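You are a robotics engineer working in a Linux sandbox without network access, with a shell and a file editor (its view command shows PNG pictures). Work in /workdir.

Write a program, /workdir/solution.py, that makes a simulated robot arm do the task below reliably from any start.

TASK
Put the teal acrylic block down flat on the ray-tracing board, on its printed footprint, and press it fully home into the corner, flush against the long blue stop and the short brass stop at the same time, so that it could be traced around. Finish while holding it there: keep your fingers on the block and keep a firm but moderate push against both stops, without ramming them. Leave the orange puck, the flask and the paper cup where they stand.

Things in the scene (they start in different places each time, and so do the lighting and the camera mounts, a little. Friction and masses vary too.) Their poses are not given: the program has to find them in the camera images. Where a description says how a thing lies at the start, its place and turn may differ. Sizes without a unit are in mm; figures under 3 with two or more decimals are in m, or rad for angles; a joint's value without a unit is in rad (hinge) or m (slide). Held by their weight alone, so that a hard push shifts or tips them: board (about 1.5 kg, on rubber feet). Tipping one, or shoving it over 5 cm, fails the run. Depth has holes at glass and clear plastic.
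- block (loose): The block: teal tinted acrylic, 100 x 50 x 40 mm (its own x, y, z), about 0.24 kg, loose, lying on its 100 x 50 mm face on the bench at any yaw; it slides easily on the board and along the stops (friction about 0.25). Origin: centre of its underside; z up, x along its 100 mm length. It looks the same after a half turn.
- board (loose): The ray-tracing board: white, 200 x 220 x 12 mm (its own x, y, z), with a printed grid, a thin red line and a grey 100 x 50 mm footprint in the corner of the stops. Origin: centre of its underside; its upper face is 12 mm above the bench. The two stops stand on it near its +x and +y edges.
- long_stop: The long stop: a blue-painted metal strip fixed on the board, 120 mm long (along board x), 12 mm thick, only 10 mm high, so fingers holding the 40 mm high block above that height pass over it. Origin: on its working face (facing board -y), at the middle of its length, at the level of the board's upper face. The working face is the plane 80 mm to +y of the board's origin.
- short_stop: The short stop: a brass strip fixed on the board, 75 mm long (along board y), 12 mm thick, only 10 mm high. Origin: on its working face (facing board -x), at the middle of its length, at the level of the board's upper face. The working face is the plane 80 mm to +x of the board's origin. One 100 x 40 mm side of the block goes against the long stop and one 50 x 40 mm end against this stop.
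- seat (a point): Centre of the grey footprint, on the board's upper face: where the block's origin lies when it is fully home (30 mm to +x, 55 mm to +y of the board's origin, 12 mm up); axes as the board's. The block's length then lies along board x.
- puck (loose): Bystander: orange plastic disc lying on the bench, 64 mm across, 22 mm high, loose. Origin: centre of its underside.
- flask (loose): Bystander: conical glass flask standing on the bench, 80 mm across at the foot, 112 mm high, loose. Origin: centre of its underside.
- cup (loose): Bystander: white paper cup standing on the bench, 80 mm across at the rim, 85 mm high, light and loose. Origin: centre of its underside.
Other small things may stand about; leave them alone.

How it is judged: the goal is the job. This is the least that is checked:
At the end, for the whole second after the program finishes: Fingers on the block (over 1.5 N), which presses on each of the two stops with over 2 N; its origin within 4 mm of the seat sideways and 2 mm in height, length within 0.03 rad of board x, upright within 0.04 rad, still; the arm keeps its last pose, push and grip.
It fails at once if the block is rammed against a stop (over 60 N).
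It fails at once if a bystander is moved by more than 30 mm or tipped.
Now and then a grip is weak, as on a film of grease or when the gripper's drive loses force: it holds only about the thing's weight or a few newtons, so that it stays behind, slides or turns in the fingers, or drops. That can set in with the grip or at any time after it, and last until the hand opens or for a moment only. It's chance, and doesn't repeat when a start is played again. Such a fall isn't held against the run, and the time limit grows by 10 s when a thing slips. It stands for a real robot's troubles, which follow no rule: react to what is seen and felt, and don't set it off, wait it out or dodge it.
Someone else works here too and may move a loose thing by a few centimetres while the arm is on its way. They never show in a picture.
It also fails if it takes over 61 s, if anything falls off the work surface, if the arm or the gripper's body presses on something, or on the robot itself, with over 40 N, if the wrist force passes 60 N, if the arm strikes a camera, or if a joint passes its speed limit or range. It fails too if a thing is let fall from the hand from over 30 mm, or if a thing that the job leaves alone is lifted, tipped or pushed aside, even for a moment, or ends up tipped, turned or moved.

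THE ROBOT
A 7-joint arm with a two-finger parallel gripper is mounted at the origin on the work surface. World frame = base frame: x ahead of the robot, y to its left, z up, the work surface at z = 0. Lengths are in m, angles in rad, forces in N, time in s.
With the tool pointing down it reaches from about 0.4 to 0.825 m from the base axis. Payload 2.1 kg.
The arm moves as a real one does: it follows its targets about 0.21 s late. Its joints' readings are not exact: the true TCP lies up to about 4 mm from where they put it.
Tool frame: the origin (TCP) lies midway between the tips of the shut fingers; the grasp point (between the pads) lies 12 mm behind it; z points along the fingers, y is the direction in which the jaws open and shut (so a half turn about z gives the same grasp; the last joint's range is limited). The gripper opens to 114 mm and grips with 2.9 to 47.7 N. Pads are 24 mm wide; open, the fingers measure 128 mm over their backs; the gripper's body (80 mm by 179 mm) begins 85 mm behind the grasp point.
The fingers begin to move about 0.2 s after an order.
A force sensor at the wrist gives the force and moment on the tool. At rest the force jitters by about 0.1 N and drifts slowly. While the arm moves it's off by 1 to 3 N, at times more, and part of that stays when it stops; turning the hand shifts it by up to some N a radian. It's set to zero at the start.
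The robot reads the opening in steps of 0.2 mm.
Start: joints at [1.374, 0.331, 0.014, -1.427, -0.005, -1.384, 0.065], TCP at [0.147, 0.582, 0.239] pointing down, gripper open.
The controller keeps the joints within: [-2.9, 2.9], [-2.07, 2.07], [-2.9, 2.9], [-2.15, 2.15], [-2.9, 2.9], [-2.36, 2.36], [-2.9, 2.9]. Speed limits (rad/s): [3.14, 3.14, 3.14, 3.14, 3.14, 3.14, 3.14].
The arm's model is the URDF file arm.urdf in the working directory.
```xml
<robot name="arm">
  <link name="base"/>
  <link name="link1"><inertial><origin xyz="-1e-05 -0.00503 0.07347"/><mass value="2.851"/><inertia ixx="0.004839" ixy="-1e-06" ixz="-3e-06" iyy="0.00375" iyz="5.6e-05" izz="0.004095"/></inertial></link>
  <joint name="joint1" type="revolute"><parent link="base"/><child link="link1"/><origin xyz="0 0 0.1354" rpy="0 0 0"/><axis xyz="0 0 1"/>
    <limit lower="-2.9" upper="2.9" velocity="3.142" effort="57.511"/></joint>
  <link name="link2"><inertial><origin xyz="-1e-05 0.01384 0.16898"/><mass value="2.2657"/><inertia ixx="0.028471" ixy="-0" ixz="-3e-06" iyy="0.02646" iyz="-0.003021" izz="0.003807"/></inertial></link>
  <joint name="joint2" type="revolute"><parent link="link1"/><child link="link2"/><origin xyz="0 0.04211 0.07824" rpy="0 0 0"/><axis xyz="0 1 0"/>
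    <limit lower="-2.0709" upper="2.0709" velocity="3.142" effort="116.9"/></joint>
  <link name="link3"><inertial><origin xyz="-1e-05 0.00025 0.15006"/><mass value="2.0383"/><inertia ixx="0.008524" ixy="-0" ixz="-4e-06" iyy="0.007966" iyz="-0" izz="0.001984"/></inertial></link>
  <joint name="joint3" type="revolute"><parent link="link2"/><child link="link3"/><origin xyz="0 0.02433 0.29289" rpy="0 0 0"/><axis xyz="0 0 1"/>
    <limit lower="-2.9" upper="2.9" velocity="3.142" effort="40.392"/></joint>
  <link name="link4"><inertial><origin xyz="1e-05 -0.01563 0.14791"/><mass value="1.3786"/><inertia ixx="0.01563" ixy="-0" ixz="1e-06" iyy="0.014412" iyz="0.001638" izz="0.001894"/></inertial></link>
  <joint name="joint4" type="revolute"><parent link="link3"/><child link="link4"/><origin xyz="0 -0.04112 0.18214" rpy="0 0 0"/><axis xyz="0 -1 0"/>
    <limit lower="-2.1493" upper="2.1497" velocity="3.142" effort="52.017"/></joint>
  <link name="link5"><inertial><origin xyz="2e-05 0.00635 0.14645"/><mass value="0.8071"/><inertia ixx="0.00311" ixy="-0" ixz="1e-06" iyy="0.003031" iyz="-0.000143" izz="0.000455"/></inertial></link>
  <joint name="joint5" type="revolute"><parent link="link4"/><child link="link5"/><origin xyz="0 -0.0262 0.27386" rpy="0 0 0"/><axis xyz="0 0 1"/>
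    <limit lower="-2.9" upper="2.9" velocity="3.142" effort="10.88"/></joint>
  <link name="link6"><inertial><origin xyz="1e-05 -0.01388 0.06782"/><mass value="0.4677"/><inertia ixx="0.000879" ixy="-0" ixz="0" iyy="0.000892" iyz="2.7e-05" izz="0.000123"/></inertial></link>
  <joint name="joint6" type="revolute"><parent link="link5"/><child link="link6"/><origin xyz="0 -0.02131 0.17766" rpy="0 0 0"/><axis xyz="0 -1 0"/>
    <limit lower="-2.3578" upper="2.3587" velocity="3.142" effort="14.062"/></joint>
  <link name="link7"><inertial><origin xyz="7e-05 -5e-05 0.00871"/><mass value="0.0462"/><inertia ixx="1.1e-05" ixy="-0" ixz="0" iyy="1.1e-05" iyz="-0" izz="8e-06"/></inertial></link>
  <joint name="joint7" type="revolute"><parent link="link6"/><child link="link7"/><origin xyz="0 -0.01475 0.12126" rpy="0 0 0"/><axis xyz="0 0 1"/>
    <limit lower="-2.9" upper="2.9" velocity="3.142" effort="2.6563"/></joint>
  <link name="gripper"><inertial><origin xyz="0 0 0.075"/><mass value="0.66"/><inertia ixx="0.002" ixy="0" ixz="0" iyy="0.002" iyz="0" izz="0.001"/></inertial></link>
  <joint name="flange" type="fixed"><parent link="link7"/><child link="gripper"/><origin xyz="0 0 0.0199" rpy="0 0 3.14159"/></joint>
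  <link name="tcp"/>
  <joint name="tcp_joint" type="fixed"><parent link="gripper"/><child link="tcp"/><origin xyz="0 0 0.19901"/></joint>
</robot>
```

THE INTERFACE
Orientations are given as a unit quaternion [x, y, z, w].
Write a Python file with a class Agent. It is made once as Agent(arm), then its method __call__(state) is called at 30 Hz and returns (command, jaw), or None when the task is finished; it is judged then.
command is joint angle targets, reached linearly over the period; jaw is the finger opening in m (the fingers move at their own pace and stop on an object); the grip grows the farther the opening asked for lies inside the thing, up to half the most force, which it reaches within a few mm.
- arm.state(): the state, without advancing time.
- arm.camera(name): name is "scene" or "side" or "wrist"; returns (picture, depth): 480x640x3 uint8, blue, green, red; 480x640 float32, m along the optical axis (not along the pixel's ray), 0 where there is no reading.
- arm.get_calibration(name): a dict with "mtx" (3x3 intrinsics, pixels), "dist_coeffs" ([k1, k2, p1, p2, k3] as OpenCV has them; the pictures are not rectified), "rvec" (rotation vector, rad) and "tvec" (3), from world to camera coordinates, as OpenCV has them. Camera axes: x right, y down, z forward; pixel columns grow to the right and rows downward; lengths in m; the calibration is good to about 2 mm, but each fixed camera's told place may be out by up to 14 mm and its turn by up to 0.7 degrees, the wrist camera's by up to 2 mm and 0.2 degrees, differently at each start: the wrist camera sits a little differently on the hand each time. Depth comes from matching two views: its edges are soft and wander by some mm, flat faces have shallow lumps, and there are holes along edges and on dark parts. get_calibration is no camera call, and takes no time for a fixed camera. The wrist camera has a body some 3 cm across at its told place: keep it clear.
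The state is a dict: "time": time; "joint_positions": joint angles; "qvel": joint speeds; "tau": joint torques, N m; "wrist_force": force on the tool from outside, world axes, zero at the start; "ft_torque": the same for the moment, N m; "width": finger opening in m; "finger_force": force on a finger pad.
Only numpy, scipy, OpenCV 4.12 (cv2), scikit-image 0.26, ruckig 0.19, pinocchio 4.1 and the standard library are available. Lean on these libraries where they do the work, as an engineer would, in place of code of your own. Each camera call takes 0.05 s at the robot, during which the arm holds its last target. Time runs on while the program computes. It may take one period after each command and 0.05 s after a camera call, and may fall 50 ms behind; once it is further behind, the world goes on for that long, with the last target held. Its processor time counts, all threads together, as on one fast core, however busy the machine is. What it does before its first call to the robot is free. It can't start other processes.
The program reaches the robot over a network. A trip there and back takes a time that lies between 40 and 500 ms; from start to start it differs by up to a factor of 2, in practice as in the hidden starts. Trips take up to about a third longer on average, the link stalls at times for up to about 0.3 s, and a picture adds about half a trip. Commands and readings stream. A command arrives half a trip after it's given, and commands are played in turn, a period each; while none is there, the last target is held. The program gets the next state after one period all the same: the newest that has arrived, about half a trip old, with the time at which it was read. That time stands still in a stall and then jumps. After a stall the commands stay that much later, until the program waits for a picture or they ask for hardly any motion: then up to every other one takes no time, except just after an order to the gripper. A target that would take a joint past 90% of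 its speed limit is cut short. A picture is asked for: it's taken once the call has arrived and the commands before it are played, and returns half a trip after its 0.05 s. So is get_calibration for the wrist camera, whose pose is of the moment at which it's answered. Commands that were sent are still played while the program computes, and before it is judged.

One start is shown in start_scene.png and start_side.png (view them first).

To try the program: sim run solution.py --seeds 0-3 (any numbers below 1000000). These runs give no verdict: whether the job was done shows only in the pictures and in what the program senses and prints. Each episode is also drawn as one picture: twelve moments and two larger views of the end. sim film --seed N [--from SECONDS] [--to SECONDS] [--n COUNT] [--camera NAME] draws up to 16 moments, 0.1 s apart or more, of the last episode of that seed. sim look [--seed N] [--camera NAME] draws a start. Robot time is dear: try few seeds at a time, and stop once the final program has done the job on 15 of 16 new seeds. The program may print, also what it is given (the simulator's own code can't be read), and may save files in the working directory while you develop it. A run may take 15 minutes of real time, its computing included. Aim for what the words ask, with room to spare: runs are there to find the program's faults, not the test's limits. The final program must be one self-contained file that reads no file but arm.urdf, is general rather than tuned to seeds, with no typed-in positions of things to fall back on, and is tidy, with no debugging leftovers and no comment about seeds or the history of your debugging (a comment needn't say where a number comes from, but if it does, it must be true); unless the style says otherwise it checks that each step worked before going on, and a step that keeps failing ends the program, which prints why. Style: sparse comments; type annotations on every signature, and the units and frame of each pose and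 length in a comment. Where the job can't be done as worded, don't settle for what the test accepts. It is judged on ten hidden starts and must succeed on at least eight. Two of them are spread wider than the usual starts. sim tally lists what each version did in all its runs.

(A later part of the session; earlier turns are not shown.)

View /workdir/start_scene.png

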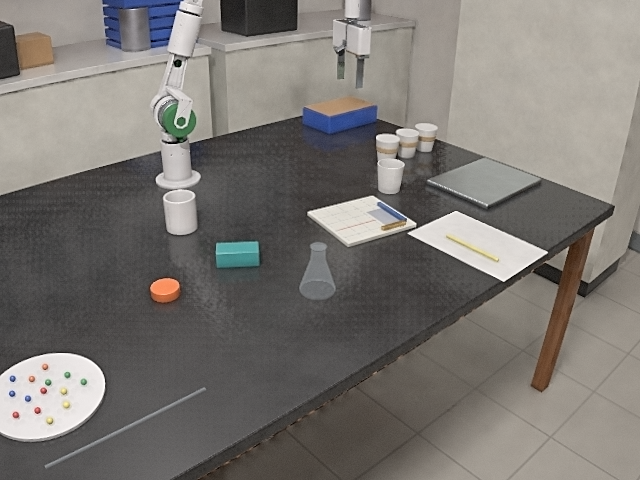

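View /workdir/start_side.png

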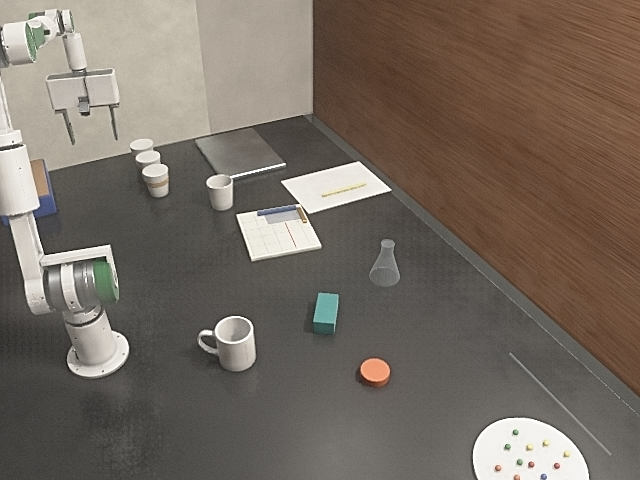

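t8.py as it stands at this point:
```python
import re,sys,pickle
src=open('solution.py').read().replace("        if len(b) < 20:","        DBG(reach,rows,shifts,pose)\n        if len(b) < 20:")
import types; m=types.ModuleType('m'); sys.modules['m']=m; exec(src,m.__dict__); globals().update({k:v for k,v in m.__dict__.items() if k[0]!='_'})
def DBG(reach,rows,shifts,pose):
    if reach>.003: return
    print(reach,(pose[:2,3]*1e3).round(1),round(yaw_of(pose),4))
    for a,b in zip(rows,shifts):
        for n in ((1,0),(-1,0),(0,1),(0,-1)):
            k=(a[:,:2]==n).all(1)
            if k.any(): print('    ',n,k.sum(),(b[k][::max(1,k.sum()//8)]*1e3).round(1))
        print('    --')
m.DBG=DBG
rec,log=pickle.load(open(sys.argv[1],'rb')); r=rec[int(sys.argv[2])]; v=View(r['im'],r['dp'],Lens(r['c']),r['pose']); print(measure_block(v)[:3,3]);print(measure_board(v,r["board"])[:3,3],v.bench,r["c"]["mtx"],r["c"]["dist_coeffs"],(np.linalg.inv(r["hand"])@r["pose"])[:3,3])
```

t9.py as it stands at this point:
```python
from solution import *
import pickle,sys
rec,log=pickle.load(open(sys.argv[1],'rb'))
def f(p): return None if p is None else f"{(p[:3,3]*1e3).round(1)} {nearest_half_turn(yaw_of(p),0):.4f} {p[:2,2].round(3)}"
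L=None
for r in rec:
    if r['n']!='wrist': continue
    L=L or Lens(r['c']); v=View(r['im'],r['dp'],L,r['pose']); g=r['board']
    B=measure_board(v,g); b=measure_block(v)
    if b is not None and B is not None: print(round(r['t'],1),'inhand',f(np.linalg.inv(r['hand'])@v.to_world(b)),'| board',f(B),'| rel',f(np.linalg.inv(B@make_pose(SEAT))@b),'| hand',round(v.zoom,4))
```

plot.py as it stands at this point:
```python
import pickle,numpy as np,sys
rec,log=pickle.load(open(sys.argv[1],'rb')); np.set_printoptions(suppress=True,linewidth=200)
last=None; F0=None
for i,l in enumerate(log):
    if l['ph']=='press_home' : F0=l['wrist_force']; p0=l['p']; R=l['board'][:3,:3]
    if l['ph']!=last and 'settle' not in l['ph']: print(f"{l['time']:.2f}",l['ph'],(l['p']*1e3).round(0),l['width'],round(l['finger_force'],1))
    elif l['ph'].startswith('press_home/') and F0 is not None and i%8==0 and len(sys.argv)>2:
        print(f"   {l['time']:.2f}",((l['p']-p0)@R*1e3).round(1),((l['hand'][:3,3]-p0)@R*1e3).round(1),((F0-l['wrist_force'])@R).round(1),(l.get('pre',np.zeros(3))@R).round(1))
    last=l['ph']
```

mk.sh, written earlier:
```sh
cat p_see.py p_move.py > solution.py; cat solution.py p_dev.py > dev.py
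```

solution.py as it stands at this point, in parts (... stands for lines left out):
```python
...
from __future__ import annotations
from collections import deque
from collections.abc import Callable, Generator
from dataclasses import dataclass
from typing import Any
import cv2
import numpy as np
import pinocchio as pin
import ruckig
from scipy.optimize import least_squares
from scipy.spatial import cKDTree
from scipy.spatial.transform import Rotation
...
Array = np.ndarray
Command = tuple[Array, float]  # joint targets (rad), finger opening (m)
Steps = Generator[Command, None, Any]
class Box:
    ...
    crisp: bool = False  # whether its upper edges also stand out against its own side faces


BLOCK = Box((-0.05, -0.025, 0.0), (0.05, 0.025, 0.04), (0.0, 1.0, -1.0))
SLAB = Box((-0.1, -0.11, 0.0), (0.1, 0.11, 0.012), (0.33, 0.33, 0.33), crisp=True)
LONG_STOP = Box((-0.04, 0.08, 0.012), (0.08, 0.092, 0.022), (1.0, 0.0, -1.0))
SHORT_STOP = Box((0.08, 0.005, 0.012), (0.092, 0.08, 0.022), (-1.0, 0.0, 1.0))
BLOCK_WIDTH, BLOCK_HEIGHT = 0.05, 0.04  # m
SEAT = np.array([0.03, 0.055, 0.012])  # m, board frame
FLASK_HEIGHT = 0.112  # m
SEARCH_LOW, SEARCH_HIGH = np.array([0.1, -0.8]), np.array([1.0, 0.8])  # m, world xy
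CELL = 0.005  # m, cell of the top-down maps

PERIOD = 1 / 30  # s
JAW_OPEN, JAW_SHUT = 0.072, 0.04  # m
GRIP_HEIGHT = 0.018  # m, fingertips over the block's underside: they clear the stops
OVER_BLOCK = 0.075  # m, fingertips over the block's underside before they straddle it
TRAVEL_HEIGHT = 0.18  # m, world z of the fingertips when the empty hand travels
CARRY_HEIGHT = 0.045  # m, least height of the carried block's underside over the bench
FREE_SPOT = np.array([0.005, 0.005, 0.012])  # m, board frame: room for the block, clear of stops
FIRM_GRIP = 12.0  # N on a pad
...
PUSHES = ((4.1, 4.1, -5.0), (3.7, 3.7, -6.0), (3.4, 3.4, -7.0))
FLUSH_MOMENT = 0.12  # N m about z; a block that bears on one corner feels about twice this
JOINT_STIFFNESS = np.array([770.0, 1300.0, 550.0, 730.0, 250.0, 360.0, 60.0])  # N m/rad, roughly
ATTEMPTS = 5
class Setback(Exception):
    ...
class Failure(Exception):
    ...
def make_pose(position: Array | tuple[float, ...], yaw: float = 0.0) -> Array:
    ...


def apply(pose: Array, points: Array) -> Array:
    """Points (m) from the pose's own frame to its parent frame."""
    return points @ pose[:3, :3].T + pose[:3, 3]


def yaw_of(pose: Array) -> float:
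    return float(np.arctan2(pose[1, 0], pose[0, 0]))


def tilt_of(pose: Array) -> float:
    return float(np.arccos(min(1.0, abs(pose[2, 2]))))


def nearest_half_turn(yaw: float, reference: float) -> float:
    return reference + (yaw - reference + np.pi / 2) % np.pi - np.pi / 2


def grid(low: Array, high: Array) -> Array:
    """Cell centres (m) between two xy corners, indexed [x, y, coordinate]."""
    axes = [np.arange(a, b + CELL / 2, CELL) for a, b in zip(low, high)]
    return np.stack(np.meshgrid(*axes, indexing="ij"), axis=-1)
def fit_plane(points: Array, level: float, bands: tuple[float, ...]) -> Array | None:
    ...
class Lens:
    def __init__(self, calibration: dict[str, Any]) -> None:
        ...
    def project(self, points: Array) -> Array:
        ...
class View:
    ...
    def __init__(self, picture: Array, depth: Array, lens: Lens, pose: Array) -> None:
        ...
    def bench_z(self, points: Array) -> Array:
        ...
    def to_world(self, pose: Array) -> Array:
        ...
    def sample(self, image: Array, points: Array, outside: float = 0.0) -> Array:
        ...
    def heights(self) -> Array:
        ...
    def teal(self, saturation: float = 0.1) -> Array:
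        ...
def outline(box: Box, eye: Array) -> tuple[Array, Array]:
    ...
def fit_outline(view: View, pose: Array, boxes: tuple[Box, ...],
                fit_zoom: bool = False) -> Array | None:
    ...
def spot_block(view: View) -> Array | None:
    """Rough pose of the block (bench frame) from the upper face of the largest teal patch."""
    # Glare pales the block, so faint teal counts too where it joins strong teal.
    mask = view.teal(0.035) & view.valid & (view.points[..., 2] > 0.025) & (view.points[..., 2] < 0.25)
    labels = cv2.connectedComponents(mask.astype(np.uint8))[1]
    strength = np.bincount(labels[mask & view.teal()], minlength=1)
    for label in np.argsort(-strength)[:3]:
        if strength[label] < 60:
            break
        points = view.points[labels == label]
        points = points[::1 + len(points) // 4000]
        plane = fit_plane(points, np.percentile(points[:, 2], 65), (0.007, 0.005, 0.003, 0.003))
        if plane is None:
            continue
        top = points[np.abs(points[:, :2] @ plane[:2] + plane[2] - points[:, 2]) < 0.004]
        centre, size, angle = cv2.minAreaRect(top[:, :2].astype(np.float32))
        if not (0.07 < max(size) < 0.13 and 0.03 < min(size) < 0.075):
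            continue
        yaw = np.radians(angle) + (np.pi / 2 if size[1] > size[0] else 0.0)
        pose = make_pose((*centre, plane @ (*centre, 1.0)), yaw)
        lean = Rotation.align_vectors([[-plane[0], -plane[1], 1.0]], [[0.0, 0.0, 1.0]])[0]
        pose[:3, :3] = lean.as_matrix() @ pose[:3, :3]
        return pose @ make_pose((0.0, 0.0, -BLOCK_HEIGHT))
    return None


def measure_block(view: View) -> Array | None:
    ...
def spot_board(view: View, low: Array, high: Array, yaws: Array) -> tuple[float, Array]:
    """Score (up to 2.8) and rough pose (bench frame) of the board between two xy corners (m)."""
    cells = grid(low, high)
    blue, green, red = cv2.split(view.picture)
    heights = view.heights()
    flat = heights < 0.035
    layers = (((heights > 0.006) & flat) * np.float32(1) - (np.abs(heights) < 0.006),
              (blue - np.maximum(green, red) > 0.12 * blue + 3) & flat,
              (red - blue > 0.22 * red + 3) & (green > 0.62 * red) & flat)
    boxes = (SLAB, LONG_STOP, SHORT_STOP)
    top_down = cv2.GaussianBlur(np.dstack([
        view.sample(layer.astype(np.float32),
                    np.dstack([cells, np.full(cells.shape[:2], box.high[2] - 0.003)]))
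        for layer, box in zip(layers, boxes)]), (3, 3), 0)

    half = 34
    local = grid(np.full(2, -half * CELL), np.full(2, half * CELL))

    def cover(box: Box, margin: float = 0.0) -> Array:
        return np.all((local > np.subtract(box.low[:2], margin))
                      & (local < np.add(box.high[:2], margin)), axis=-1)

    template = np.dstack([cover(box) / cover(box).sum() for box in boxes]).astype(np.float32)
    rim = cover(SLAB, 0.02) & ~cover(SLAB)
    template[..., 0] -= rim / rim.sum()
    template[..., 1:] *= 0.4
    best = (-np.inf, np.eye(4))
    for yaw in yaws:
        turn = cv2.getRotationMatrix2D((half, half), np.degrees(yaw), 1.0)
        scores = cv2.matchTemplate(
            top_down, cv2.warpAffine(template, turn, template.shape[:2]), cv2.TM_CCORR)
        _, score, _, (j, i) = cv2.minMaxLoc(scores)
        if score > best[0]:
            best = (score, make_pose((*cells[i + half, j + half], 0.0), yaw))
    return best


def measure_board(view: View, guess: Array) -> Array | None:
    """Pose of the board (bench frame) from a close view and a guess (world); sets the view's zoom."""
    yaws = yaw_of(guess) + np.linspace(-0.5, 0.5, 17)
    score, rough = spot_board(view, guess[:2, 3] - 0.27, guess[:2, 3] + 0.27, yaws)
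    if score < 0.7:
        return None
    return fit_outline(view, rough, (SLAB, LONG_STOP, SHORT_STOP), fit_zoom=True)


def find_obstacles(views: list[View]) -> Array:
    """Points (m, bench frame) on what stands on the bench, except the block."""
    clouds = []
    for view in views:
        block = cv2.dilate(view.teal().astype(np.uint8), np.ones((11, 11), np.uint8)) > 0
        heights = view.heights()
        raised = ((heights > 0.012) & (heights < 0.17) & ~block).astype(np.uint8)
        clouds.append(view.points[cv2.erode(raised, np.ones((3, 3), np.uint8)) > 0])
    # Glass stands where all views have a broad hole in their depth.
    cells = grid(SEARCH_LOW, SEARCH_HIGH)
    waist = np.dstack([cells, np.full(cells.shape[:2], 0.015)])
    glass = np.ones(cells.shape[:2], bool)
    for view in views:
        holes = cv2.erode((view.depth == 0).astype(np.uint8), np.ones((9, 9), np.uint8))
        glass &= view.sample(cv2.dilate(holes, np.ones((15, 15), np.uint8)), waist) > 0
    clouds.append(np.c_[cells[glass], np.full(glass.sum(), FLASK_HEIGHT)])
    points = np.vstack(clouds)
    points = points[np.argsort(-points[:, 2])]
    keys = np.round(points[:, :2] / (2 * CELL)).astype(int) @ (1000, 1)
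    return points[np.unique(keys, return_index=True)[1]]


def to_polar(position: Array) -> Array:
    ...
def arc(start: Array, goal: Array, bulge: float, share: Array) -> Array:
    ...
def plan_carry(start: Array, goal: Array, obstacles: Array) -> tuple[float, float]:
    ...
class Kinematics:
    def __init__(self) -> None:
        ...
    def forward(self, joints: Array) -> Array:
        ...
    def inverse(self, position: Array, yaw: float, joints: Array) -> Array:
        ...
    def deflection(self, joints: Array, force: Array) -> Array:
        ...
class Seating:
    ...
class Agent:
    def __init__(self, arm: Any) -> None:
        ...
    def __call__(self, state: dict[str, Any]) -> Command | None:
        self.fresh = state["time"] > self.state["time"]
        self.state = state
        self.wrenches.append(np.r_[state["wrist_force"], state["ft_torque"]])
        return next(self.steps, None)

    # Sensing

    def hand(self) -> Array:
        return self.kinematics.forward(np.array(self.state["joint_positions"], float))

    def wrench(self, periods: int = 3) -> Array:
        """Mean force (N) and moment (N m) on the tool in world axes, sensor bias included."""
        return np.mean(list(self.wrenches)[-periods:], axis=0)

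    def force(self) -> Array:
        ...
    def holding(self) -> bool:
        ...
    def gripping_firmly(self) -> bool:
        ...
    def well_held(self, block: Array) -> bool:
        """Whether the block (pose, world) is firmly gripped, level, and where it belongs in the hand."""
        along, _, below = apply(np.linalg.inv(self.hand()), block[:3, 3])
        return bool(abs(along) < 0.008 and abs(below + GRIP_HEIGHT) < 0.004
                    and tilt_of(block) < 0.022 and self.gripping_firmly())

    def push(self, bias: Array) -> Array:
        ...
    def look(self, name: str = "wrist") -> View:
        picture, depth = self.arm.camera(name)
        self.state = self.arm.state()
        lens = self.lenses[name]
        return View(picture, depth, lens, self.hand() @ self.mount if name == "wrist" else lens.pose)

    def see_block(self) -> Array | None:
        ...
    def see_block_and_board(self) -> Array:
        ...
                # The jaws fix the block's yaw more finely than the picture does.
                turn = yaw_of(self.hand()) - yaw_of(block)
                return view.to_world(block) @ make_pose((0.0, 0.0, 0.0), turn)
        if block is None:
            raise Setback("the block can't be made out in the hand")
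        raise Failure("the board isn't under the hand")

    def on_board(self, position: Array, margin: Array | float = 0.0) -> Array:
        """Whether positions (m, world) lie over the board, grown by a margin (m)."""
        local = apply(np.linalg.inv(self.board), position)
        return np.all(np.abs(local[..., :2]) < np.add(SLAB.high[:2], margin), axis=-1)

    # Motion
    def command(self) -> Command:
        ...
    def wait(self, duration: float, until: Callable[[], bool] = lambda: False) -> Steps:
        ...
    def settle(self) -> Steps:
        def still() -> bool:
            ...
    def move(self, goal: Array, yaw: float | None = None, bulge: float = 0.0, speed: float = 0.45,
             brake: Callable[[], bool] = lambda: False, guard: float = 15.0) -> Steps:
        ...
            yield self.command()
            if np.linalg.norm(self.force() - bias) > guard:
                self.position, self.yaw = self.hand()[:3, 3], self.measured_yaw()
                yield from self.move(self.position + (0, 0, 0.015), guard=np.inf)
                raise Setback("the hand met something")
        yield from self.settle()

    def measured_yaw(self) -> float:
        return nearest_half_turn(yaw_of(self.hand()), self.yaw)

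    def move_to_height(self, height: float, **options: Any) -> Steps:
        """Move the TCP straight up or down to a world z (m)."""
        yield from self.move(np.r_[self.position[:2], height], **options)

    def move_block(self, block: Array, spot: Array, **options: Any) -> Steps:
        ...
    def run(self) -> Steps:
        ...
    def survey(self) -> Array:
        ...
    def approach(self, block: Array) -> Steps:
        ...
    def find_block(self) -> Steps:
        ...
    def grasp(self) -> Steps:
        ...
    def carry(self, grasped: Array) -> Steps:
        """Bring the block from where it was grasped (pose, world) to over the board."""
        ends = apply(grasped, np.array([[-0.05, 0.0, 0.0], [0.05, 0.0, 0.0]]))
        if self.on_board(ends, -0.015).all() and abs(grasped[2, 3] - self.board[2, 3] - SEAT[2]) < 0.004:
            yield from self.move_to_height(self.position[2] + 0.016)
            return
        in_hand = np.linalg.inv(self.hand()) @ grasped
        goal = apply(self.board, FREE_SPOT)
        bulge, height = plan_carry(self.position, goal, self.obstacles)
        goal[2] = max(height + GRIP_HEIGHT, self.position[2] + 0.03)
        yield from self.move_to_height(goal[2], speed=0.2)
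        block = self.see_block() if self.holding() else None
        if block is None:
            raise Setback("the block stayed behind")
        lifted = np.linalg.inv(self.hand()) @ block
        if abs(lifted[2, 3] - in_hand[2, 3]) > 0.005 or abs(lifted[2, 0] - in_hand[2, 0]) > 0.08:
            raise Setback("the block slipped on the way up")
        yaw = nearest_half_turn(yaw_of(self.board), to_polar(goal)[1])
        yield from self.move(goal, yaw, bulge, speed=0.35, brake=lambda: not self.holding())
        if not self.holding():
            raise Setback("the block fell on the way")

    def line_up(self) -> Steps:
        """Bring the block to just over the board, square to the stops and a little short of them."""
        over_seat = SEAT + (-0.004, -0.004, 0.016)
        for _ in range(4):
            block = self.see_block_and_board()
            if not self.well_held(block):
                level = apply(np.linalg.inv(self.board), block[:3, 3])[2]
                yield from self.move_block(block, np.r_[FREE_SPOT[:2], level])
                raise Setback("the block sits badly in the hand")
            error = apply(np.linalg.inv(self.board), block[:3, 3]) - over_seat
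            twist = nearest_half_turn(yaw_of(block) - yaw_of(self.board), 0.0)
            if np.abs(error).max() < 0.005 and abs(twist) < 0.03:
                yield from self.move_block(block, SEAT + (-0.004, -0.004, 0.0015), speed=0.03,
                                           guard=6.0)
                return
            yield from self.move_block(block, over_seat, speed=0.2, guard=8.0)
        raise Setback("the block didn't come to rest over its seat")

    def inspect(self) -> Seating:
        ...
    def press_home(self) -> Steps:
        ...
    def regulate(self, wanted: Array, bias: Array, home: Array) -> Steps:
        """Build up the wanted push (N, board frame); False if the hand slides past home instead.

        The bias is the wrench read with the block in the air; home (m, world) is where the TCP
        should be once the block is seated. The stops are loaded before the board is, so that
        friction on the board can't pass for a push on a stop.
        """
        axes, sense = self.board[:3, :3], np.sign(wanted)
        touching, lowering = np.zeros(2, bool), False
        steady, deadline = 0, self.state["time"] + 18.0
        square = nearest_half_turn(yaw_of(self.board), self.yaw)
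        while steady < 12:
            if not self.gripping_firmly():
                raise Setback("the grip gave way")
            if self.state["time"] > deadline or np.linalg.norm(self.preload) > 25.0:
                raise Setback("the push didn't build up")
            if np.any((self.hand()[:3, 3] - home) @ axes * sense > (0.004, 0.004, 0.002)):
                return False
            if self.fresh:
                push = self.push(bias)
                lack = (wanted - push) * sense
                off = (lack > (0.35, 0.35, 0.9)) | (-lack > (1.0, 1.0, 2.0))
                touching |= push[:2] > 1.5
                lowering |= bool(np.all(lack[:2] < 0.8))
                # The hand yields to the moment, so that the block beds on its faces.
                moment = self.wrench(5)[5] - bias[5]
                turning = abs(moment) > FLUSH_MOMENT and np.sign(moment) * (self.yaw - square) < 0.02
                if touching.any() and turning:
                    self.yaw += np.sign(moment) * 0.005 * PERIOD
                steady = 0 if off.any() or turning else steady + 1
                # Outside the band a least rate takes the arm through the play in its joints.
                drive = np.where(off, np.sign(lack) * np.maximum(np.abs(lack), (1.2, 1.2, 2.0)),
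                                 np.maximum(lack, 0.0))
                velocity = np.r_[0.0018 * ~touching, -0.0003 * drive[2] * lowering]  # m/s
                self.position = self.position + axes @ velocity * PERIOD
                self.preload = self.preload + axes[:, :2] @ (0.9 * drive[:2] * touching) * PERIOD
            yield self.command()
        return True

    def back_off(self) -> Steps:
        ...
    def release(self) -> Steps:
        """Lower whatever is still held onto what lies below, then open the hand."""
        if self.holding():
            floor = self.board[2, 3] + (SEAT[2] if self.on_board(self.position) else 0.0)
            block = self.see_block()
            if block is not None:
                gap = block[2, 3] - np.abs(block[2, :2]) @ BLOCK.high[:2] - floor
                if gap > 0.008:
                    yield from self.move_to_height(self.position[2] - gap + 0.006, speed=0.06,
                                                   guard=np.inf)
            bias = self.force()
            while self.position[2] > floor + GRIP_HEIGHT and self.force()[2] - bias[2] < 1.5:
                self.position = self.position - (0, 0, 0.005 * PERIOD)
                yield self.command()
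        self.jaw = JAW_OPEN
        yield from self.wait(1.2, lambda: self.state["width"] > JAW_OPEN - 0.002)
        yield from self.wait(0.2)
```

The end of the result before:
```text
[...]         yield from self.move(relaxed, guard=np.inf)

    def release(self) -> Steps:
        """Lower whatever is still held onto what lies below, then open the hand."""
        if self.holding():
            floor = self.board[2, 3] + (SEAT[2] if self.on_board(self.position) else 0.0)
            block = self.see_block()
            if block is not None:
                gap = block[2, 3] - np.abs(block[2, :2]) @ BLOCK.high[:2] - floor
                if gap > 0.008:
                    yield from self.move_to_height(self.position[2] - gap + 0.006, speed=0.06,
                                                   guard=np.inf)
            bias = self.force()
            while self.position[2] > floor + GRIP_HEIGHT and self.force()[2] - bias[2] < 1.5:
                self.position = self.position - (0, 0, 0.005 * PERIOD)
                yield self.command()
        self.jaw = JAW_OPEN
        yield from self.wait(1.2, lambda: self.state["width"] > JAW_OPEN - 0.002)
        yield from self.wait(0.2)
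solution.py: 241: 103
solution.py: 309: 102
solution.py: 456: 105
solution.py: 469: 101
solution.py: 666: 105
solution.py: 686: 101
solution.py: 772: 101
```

```bash
cd /workdir; python3 - <<'E'
s=open('p_see.py').read()
def rep(a,b):
    global s
    assert a in s,a
    s=s.replace(a,b)
rep("BLOCK_WIDTH, BLOCK_HEIGHT","RED_LINE = Box((0.029, -0.09, 0.012), (0.031, 0.02, 0.012), (-0.5, -0.5, 1.0), crisp=True)\nBLOCK_WIDTH, BLOCK_HEIGHT")
rep("(SLAB, LONG_STOP, SHORT_STOP), fit_zoom=True)","(SLAB, LONG_STOP, SHORT_STOP, RED_LINE), fit_zoom=True)")
rep('''def yaw_of(pose: Array) -> float:
''','''def yaw_of(pose: Array) -> float:
    """Heading (rad) of a pose's x axis in its parent frame."""
''')
rep('''def tilt_of(pose: Array) -> float:
''','''def tilt_of(pose: Array) -> float:
    """Angle (rad) between a pose's z axis and its parent frame's."""
''')
rep('''reference: float) -> float:
''','''reference: float) -> float:
    """The yaw (rad) plus whole half turns that lies nearest the reference (rad)."""
''')
rep('''    mask = view.teal(0.035) & view.valid & (view.points[..., 2] > 0.025) & (view.points[..., 2] < 0.25)
''','''    heights = view.heights()
    mask = view.teal(0.035) & (heights > 0.025) & (heights < 0.25)
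''')
rep('"""Pose of the board (bench frame) from a close view and a guess (world); sets the view\'s zoom."""','"""Pose of the board (bench frame) from a close view and a guess (world); sets the zoom."""')
open('p_see.py','w').write(s)
s=open('p_move.py').read()
rep('"""Whether the block (pose, world) is firmly gripped, level, and where it belongs in the hand."""','"""Whether the block (pose, world) is firmly gripped, level, and in place in the hand."""')
rep('''        return View(picture, depth, lens, self.hand() @ self.mount if name == "wrist" else lens.pose)''','''        pose = self.hand() @ self.mount if name == "wrist" else lens.pose
        return View(picture, depth, lens, pose)''')
rep('''        if self.on_board(ends, -0.015).all() and abs(grasped[2, 3] - self.board[2, 3] - SEAT[2]) < 0.004:''','''        level = grasped[2, 3] - self.board[2, 3]
        if self.on_board(ends, -0.015).all() and abs(level - SEAT[2]) < 0.004:''')
rep('"""Bring the block to just over the board, square to the stops and a little short of them."""','"""Bring the block to just over the board, square to the stops and a bit short of them."""')
rep('''                turning = abs(moment) > FLUSH_MOMENT and np.sign(moment) * (self.yaw - square) < 0.02
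''','''                turned = np.sign(moment) * (self.yaw - square)
                turning = abs(moment) > FLUSH_MOMENT and turned < 0.02
''')
rep('''    def hand(self) -> Array:
''','''    def hand(self) -> Array:
        """Measured pose of the hand in the world."""
''')
rep('''    def measured_yaw(self) -> float:
''','''    def measured_yaw(self) -> float:
        """The hand's yaw (rad, world), unwrapped to lie near its target."""
''')
rep("margin: Array | float = 0.0","margin: float = 0.0")
rep("over_seat = SEAT + (-0.004, -0.004, 0.016)","over_seat = SEAT + (-0.004, -0.004, 0.016)  # m, board frame")
rep('''        if self.holding():
            floor = self.board[2, 3] + (SEAT[2] if self.on_board(self.position) else 0.0)
''','''        if self.jaw == JAW_SHUT and self.state["width"] > JAW_SHUT + 0.004:
            floor = self.board[2, 3] + SEAT[2] * self.on_board(self.position)  # m, world z
''')
rep('''self.position[2] - gap + 0.006, speed=0.06,
                                                   guard=np.inf)''','''self.position[2] - gap + 0.006, speed=0.06)''')
open('p_move.py','w').write(s)
E
sh mk.sh; awk 'length>100{print FILENAME": "FNR": "length}' solution.py; python3 t8.py data/run_027.pkl -1 | tail -16; for f in data/run_00[5-9].pkl data/run_0[12]*; do python3 t9.py $f | tail -1 | cut -d'|' -f2-; done; sed -n 1,75p solution.py
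```

```text
     (1, 0) 71 [ 0.2  0.2  0.2 -0.1 -0.1  0.4  0.4  0.4  0.2]
     (0, 1) 36 [-0.1 -0.1 -0.2 -0.  -0.  -0.  -0.1  0.   0.2]
     (0, -1) 59 [ 0.2  0.2  0.  -0.  -0.  -0.  -0.2 -0.2 -0.3]
    --
     (0, 1) 9 [0.1 0.  0.1 0.  0.1 0.1 0.  0.2 0.2]
    --
     (-1, 0) 8 [ 0.1  0.1  0.1  0.   0.  -0.  -0.1 -0.1]
     (0, 1) 1 [0.2]
     (0, -1) 1 [-0.7]
    --
     (1, 0) 34 [0.3 0.2 0.1 0.2 0.2 0.1 0.1 0.1 0. ]
     (-1, 0) 34 [1.2 1.2 1.3 1.2 1.2 1.3 1.4 1.3 1.4]
    --
[0.55594274 0.22459836 0.        ] [-0.00123634 -0.00599703  0.00207698] [[371.49942955   0.         317.81248476]
 [  0.         371.49942955 242.0267846 ]
 [  0.           0.           1.        ]] [-0.05702747  0.          0.          0.          0.        ] [ 0.08243566 -0.01742337  0.1787613 ]
 board [394.2 238.6   0. ] 0.0644 [0. 0.] | rel [ 0.7 -0.   0.4] 0.0063 [ 0.004 -0.003] | hand 0.9947
 board [445.3 217.5   0. ] -0.1739 [0. 0.] | rel [ 0.9 -0.2  0.8] 0.0001 [ 0.006 -0.001] | hand 1.0016
 board [455.7 179.1   0. ] -0.1020 [0. 0.] | rel [ 0.7 -0.3  0.6] -0.0043 [0.003 0.003] | hand 1.0
 board [538.5 136.2   0. ] -0.3364 [0. 0.] | rel [ 0.6 -1.   0.2] -0.0070 [0.    0.001] | hand 0.9942
 board [470.7 159.7   0. ] 0.2214 [0. 0.] | rel [ 0.9 -0.   0.4] 0.0077 [0.006 0.001] | hand 0.9929
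 board [456.8 180.    0. ] -0.1051 [0. 0.] | rel [0.8 0.  0.5] 0.0042 [-0.     0.005] | hand 1.0
 board [553.  221.4   0. ] -0.2195 [0. 0.] | rel [0.8 0.6 0.5] -0.0073 [0.003 0.005] | hand 1.0033
 board [553.6 216.3   0. ] 0.2217 [0. 0.] | rel [ 1.  -0.4  0.5] 0.0046 [-0.     0.006] | hand 0.9988
 board [455.7 179.1   0. ] -0.1021 [0. 0.] | rel [ 0.7 -0.   0.5] 0.0037 [-0.001  0.006] | hand 1.0
 board [553.  221.4   0. ] -0.2196 [0. 0.] | rel [0.8 0.5 0.6] -0.0068 [0.004 0.004] | hand 1.0034
 board [552.8 215.6   0. ] 0.2259 [0. 0.] | rel [ 1.  -0.3  0.5] 0.0053 [0.002 0.005] | hand 0.9989
 board [470.6 159.7   0. ] 0.2212 [0. 0.] | rel [1.  0.  0.7] 0.0080 [0.012 0.001] | hand 0.9928
 board [552.9 215.6   0. ] 0.2257 [0. 0.] | rel [ 0.9 -0.2  0.5] 0.0081 [ 0.001 -0.003] | hand 0.999
 board [595.4 112.9   0. ] -0.3809 [0. 0.] | rel [ 0.8 -0.2  0.5] 0.0077 [ 0.005 -0.002] | hand 0.9951
 board [535.1 231.7   0. ] -0.2818 [0. 0.] | rel [0.4 0.4 0.3] 0.0012 [0.003 0.006] | hand 0.9962
 board [470.7 159.7   0. ] 0.2209 [0. 0.] | rel [0.9 0.  0.3] 0.0088 [ 0.002 -0.001] | hand 0.9928
 board [483.   82.1   0. ] 0.2864 [0. 0.] | rel [ 0.9 -0.5 -0. ] 0.0043 [0.001 0.005] | hand 0.9904
 board [476.2 152.3   0. ] -0.1920 [0. 0.] | rel [1.  0.1 0.2] 0.0068 [0.003 0.006] | hand 0.9909
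 board [453.3 294.4   0. ] -0.2594 [0. 0.] | rel [ 0.7 -0.4  0. ] 0.0032 [0.001 0.003] | hand 0.992
 board [495.6 291.    0. ] -0.3657 [0. 0.] | rel [ 0.8 -0.3  0.5] 0.0056 [0.008 0.003] | hand 0.997
 board [586.6 218.4   0. ] -0.1243 [0. 0.] | rel [ 0.9 -0.1  0.4] 0.0046 [0.008 0.003] | hand 0.9977
 board [583.5 122.3   0. ] -0.1094 [0. 0.] | rel [0.9 0.2 0.4] 0.0078 [0.005 0.005] | hand 0.9939
 board [555.9 224.6   0. ] -0.3377 [0. 0.] | rel [ 0.8 -0.1  0.1] 0.0085 [0.005 0.001] | hand 0.991
 board [493.  288.6   0. ] -0.3650 [0. 0.] | rel [-0.9  0.6  0.3] 0.0047 [ 0.    -0.002] | hand 0.9956
"""Seat the teal block in the corner of the ray-tracing board and hold it against both stops.

Lengths are in m, angles in rad, forces in N, times in s. A pose is a 4x4 matrix. "World" is the
base frame as the joint readings tell it; "bench frame" is the same with z measured from the bench
surface as one picture shows it.
"""
from __future__ import annotations

from collections import deque
from collections.abc import Callable, Generator
from dataclasses import dataclass
from typing import Any

import cv2
import numpy as np
import pinocchio as pin
import ruckig
from scipy.optimize import least_squares
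from scipy.spatial import cKDTree
from scipy.spatial.transform import Rotation

cv2.setNumThreads(1)

Array = np.ndarray
Command = tuple[Array, float]  # joint targets (rad), finger opening (m)
Steps = Generator[Command, None, Any]


@dataclass(frozen=True)
class Box:
    low: tuple[float, float, float]  # m, frame of the thing it belongs to
    high: tuple[float, float, float]  # m, same frame
    colour: tuple[float, float, float]  # blue, green, red weights that make it stand out
    crisp: bool = False  # whether its upper edges also stand out against its own side faces


BLOCK = Box((-0.05, -0.025, 0.0), (0.05, 0.025, 0.04), (0.0, 1.0, -1.0))
SLAB = Box((-0.1, -0.11, 0.0), (0.1, 0.11, 0.012), (0.33, 0.33, 0.33), crisp=True)
LONG_STOP = Box((-0.04, 0.08, 0.012), (0.08, 0.092, 0.022), (1.0, 0.0, -1.0))
SHORT_STOP = Box((0.08, 0.005, 0.012), (0.092, 0.08, 0.022), (-1.0, 0.0, 1.0))
RED_LINE = Box((0.029, -0.09, 0.012), (0.031, 0.02, 0.012), (-0.5, -0.5, 1.0), crisp=True)
BLOCK_WIDTH, BLOCK_HEIGHT = 0.05, 0.04  # m
SEAT = np.array([0.03, 0.055, 0.012])  # m, board frame
FLASK_HEIGHT = 0.112  # m
SEARCH_LOW, SEARCH_HIGH = np.array([0.1, -0.8]), np.array([1.0, 0.8])  # m, world xy
CELL = 0.005  # m, cell of the top-down maps

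PERIOD = 1 / 30  # s
JAW_OPEN, JAW_SHUT = 0.072, 0.04  # m
GRIP_HEIGHT = 0.018  # m, fingertips over the block's underside: they clear the stops
OVER_BLOCK = 0.075  # m, fingertips over the block's underside before they straddle it
TRAVEL_HEIGHT = 0.18  # m, world z of the fingertips when the empty hand travels
CARRY_HEIGHT = 0.045  # m, least height of the carried block's underside over the bench
FREE_SPOT = np.array([0.005, 0.005, 0.012])  # m, board frame: room for the block, clear of stops
FIRM_GRIP = 12.0  # N on a pad
# N, board frame: on the short stop, the long stop and the board. The board stands loose, so a
# gentler push, with more load on its feet, follows each one that makes it slide.
PUSHES = ((4.1, 4.1, -5.0), (3.7, 3.7, -6.0), (3.4, 3.4, -7.0))
FLUSH_MOMENT = 0.12  # N m about z; a block that bears on one corner feels about twice this
JOINT_STIFFNESS = np.array([770.0, 1300.0, 550.0, 730.0, 250.0, 360.0, 60.0])  # N m/rad, roughly
ATTEMPTS = 5


class Setback(Exception):
    """A step didn't work, but a fresh grip may help."""


class Failure(Exception):
    """The job can't go on."""


def make_pose(position: Array | tuple[float, ...], yaw: float = 0.0) -> Array:
    """Upright pose from a position (m) and a yaw (rad), in the position's frame."""
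    pose = np.eye(4)
    pose[:3, :3] = Rotation.from_euler("z", yaw).as_matrix()
```

```bash
cd /workdir; sed -i 's/RED_LINE = Box((0.029, -0.09, 0.012), (0.031,/RED_LINE = Box((0.0285, -0.09, 0.012), (0.0315,/' p_see.py; sh mk.sh; md5sum solution.py; sim run solution.py --seeds 100-107
```

```text
62b188a67b437f144eacee309543ed68  solution.py
seed 100: ran (28.92 s, 1.06 s of it while the program computed)
  peaks (forces smoothed over 0.04 s; joint_speed as a share of its limit): {'wrist_N': 7.87, 'joint_speed': 0.45}
  printed:
    27.6 s: seated; push [ 4.9  4.9 -5.6] N, offset [1.  0.2 0.3] mm, twist 0.001 rad
seed 101: ran (27.1 s, 0.97 s of it while the program computed)
  peaks (forces smoothed over 0.04 s; joint_speed as a share of its limit): {'wrist_N': 7.58, 'joint_speed': 0.24}
  printed:
    25.8 s: seated; push [ 4.9  4.7 -5.6] N, offset [ 1.2 -0.3 -0.2] mm, twist 0.001 rad
seed 102: ran (28.96 s, 1.1 s of it while the program computed)
  peaks (forces smoothed over 0.04 s; joint_speed as a share of its limit): {'wrist_N': 8.36, 'joint_speed': 0.23}; upsets: ['block was moved 26 mm at 4.0 s']
  printed:
    27.6 s: seated; push [ 5.   4.7 -5.5] N, offset [ 1.3 -0.4  0.1] mm, twist 0.002 rad
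seed 103: ran (28.04 s, 0.94 s of it while the program computed)
  peaks (forces smoothed over 0.04 s; joint_speed as a share of its limit): {'wrist_N': 8.46, 'joint_speed': 0.35}; upsets: ['block was moved 18 mm at 3.4 s']
  printed:
    26.7 s: seated; push [ 5.   4.5 -5.7] N, offset [ 1.3  0.1 -0.2] mm, twist 0.002 rad
seed 104: ran (28.57 s, 1.23 s of it while the program computed)
  peaks (forces smoothed over 0.04 s; joint_speed as a share of its limit): {'wrist_N': 8.74, 'joint_speed': 0.24}
  printed:
    27.2 s: seated; push [ 4.9  4.9 -5.5] N, offset [ 1.1 -0.2  0. ] mm, twist 0.003 rad
seed 105: ran (31.52 s, 1.06 s of it while the program computed)
  peaks (forces smoothed over 0.04 s; joint_speed as a share of its limit): {'wrist_N': 7.12, 'joint_speed': 0.22}; upsets: ['block was moved 29 mm at 4.2 s']
  printed:
    30.2 s: seated; push [ 4.9  3.8 -4.9] N, offset [ 1.  -0.2 -0. ] mm, twist 0.000 rad
seed 106: stopped at 61.00 s: out of time (61.0 s, 1.54 s of it while the program computed)
  peaks (forces smoothed over 0.04 s; joint_speed as a share of its limit): {'wrist_N': 9.24, 'joint_speed': 0.24}
  printed:
    27.8 s: the block slides in the fingers
    46.5 s: the block slides in the fingers
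seed 107: stopped at 81.00 s: out of time (81.0 s, 1.92 s of it while the program computed)
  peaks (forces smoothed over 0.04 s; joint_speed as a share of its limit): {'wrist_N': 8.79, 'joint_speed': 0.21}
  printed:
    22.6 s: the block slides in the fingers
    42.4 s: the block slides in the fingers
    48.3 s: the block sits badly in the hand
    70.6 s: the block slides in the fingers
seed 100 drawn, picture: /workdir/pics/film_52_100.png
seed 101 drawn, picture: /workdir/pics/film_52_101.png
seed 102 drawn, picture: /workdir/pics/film_52_102.png
seed 103 drawn, picture: /workdir/pics/film_52_103.png
seed 104 drawn, picture: /workdir/pics/film_52_104.png
seed 105 drawn, picture: /workdir/pics/film_52_105.png
seed 106 drawn, picture: /workdir/pics/film_52_106.png
seed 107 drawn, picture: /workdir/pics/film_52_107.png
8 run
```

```bash
cd /workdir; sed -i 's/CUT=60/CUT=29/' p_dev.py; sh mk.sh; sim run dev.py --seeds 106-107; for i in 29 30; do python3 t9.py data/run_0$i.pkl; python3 plot.py data/run_0$i.pkl 1 | sed -n '/regulate/,$p' | awk 'NR%2||/[a-z]/'; done
python3 -c "
import pickle,cv2,numpy as np
R=[pickle.load(open(f'data/run_0{i}.pkl','rb'))[0] for i in (29,30)]
cv2.imwrite('m.png',np.vstack([np.hstack([r['im'] for r in rec[8:11]]+[rec[0]['im']*0]*(11-min(11,len(rec)))) for rec in R]))"
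```

View /workdir/m.png

```text
seed 106: ran (30.45 s, 1.2 s of it while the program computed)
  peaks (forces smoothed over 0.04 s; joint_speed as a share of its limit): {'wrist_N': 8.95, 'joint_speed': 0.24}
  printed:
    26.8 s: the block slides in the fingers
    data/run_030.pkl
seed 107: ran (30.02 s, 1.09 s of it while the program computed)
  peaks (forces smoothed over 0.04 s; joint_speed as a share of its limit): {'wrist_N': 7.89, 'joint_speed': 0.21}
  printed:
    28.6 s: seated; push [ 4.9  4.3 -5.4] N, offset [ 0.6 -0.1  0.3] mm, twist 0.000 rad
    data/run_029.pkl
seed 106 drawn, picture: /workdir/pics/film_54_106.png
seed 107 drawn, picture: /workdir/pics/film_54_107.png
2 run
13.2 inhand [  0.4  -0.9 -17.6] 0.0039 [ 0.003 -0.003] | board [569.  111.7   0. ] 0.1885 [0. 0.] | rel [-31.9 -41.8  48.2] -0.0453 [ 0.003 -0.003] | hand 0.9991
14.7 inhand [  0.7  -0.8 -17.6] 0.0073 [ 0.003 -0.003] | board [569.3 111.6   0. ] 0.1876 [0. 0.] | rel [-3.7 -3.4 16.3] 0.0083 [ 0.001 -0.004] | hand 1.0
16.0 inhand [  0.6  -0.8 -17.6] 0.0040 [ 0.003 -0.002] | board [569.3 111.6   0. ] 0.1868 [0. 0.] | rel [-4.3 -3.9  1.8] 0.0051 [ 0.003 -0.002] | hand 0.9999
28.3 inhand [  0.8  -0.9 -17.6] 0.0037 [ 0.001 -0.002] | board [569.3 111.7   0. ] 0.1863 [0. 0.] | rel [ 0.6 -0.1  0.5] 0.0039 [0.005 0.002] | hand 0.9999
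16.38 press_home/regulate [585. 167.  27.] 0.049862 23.8
   16.77 [0.8 0.8 0. ] [-0.1 -0.1 -0.3] [0.3 0.  0.2] [0. 0. 0.]
   17.31 [1.7 1.7 0. ] [ 0.3  0.1 -0.7] [0.2 0.2 0.2] [0. 0. 0.]
   17.85 [2.7 2.7 0. ] [ 2.1  2.2 -0. ] [0.4 0.4 0.4] [0. 0. 0.]
   18.38 [3.7 3.7 0. ] [3.1 3.1 0. ] [0.1 0.3 0.5] [0. 0. 0.]
   18.92 [4.6 4.6 0. ] [4.1 4.1 0. ] [0.2 0.6 0.5] [0. 0. 0.]
   19.45 [5.6 5.6 0. ] [ 4.7  4.1 -0. ] [0.2 0.5 0.2] [0. 0. 0.]
   19.98 [6.1 5.9 0. ] [ 4.7  4.2 -0.3] [ 3.1  2.7 -0.8] [0.4 0.6 0. ]
   20.52 [6.1 5.9 0. ] [ 4.8  4.1 -0.3] [ 4.8  2.6 -0.6] [0.6 1.4 0. ]
   21.05 [6.1 5.9 0. ] [ 4.8  4.2 -0.3] [ 4.8  2.7 -0.4] [0.6 2.1 0. ]
   21.58 [6.1 5.9 0. ] [ 4.8  4.2 -0.3] [ 5.   3.  -0.5] [0.6 2.7 0. ]
   22.12 [ 6.1  5.9 -0.1] [ 4.8  4.2 -0.3] [ 5.   3.5 -0.5] [0.6 3.3 0. ]
   22.64 [ 6.1  5.9 -0.8] [ 4.8  4.2 -0.3] [ 5.6  3.9 -2. ] [0.4 3.9 0. ]
   23.18 [ 6.1  5.9 -1.2] [ 4.8  4.2 -0.6] [ 5.5  4.1 -1.9] [-0.3  4.   0. ]
   23.72 [ 6.1  5.9 -1.7] [ 4.8  4.2 -0.9] [ 5.6  3.9 -2.4] [-1.   4.1  0. ]
   24.24 [ 6.1  5.9 -2. ] [ 4.8  4.2 -1. ] [ 5.8  4.2 -3.6] [-1.7  4.1  0. ]
   24.77 [ 6.1  5.9 -2.2] [ 4.7  4.2 -1. ] [ 6.   4.2 -4.5] [-2.6  4.2  0. ]
   25.32 [ 6.1  5.9 -2.2] [ 4.7  4.2 -1. ] [ 6.2  4.2 -5. ] [-3.5  4.2  0. ]
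   25.84 [ 6.1  5.9 -2.2] [ 4.7  4.2 -1.1] [ 6.3  4.4 -5.3] [-4.4  4.2  0. ]
   26.38 [ 6.1  5.9 -2.2] [ 4.7  4.2 -1.1] [ 5.8  4.3 -5.2] [-5.3  4.2  0. ]
   26.92 [ 6.1  5.9 -2.2] [ 4.7  4.2 -1.1] [ 5.4  4.2 -5.4] [-6.   4.2  0. ]
   27.45 [ 6.1  5.9 -2.2] [ 4.7  4.2 -1.1] [ 5.2  4.5 -5.4] [-6.4  4.2  0. ]
27.72 press_home/wait [589. 174.  25.] 0.049862 23.8
   27.98 [ 6.1  5.9 -2.2] [ 4.7  4.2 -1.1] [ 5.1  4.5 -5.4] [-6.4  4.2  0. ]
28.62 press_home/AFTER [589. 174.  25.] 0.049862 23.8
12.5 inhand [ -0.3  -0.7 -17.9] 0.0066 [-0.004 -0.001] | board [517.8 275.9   0. ] -0.0300 [0. 0.] | rel [-27.9 -56.6  34.8] 0.0362 [-0.004 -0.001] | hand 0.9944
14.0 inhand [ -1.5  -0.1 -18. ] 0.0047 [-0.001  0.003] | board [518.  275.6   0. ] -0.0321 [0. 0.] | rel [-5.5 -3.1 16.3] 0.0070 [-0.001  0.003] | hand 0.9952
15.2 inhand [ -1.3   2.5 -18. ] -0.0149 [-0.002  0.003] | board [517.9 275.7   0. ] -0.0317 [0. 0.] | rel [-3.7 -1.4  2.1] -0.0154 [-0.002  0.003] | hand 0.9953
26.8 inhand [ -1.5   0.2 -17.9] -0.0189 [-0.003  0.001] | board [517.9 275.7   0. ] -0.0310 [0. 0.] | rel [-0.3  0.9  0.4] -0.0180 [0.003 0.004] | hand 0.9954
28.0 inhand [ -1.6   1.1 -18. ] -0.0199 [-0.003  0.003] | board [517.9 275.6   0. ] -0.0320 [0. 0.] | rel [-4.3 -1.7  1.1] -0.0155 [-0.003  0.002] | hand 0.9955
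29.0 inhand [ -0.7  -0.5 -18.8] -0.0045 [0.003 0.003] | board [517.9 275.6   0. ] -0.0318 [0. 0.] | rel [-2.8 -3.5  0.2] -0.0006 [0.002 0.001] | hand 0.9952
15.51 press_home/regulate [547. 326.  30.] 0.049862 23.8
   16.04 [1. 1. 0.] [-0.2 -0.2 -0.8] [-0.2  0.   0.2] [0. 0. 0.]
   16.57 [2. 2. 0.] [ 1.5  1.1 -0.2] [-0.   0.2 -0.3] [0. 0. 0.]
   17.11 [2.9 2.9 0. ] [ 2.7  2.  -0. ] [0.3 0.1 0.1] [0. 0. 0.]
   17.64 [3.9 3.9 0. ] [ 3.4  3.4 -0. ] [-0.   0.2 -0. ] [0. 0. 0.]
   18.18 [4.9 4.9 0. ] [ 3.5  3.8 -0. ] [ 0.3  0.1 -0.1] [0. 0. 0.]
   18.71 [5.3 5.8 0. ] [ 3.6  4.6 -0.5] [ 3.3  1.4 -0.9] [ 0.5 -0.   0. ]
   19.10 [5.3 5.9 0. ] [ 3.7  4.7 -0.5] [ 5.1  2.9 -1.7] [0.5 0.5 0. ]
   19.77 [5.3 5.9 0. ] [ 3.7  4.7 -0.5] [ 5.1  3.2 -1.5] [0.4 1.1 0. ]
   20.31 [ 5.3  5.9 -0.2] [ 3.7  4.7 -0.5] [ 5.   3.4 -1.4] [0.4 1.6 0. ]
   20.84 [ 5.3  5.9 -0.7] [ 3.7  4.7 -0.7] [ 5.4  3.6 -2.2] [0.1 2.2 0. ]
   21.38 [ 5.3  5.9 -1.2] [ 3.7  4.7 -1.1] [ 5.5  3.9 -1.9] [-0.6  2.7  0. ]
   21.91 [ 5.3  5.9 -1.6] [ 3.7  4.7 -1.3] [ 5.7  4.3 -3. ] [-1.2  2.8  0. ]
   22.44 [ 5.3  5.9 -2. ] [ 3.7  4.7 -1.4] [ 5.8  4.6 -3.8] [-2.   2.8  0. ]
   22.98 [ 5.3  5.9 -2.2] [ 3.6  4.7 -1.4] [ 5.7  5.  -4.5] [-2.8  2.8  0. ]
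   23.51 [ 5.3  5.9 -2.2] [ 3.6  4.7 -1.4] [ 5.7  5.2 -4.9] [-3.5  2.8  0. ]
   24.04 [ 5.3  5.9 -2.2] [ 3.6  4.7 -1.5] [ 5.5  5.2 -5.1] [-4.2  2.3  0. ]
   24.57 [ 5.3  5.9 -2.2] [ 3.6  4.7 -1.5] [ 5.6  5.3 -5.4] [-4.8  1.8  0. ]
   25.11 [ 5.3  5.9 -2.2] [ 3.6  4.7 -1.5] [ 5.2  5.1 -5.6] [-5.5  1.5  0. ]
   25.64 [ 5.3  5.9 -2.2] [ 3.6  4.7 -1.5] [ 5.1  4.9 -5.5] [-6.   1.5  0. ]
   26.18 [ 5.3  5.9 -2.2] [ 3.6  4.7 -1.5] [ 5.1  5.  -5.5] [-6.1  1.5  0. ]
26.27 press_home/wait [553. 332.  28.] 0.049862 23.8
   26.44 [ 5.3  5.9 -2.2] [ 3.6  4.7 -1.5] [ 5.   4.8 -5.5] [-6.1  1.5  0. ]
26.68 back_off/move [553. 332.  28.] 0.049862 23.8
27.88 release [547. 327.  29.] 0.049862 23.8
28.24 release/wait [547. 327.  28.] 0.049862 23.8
28.91 grasp/wait [547. 327.  28.] 0.071997 0.0
```

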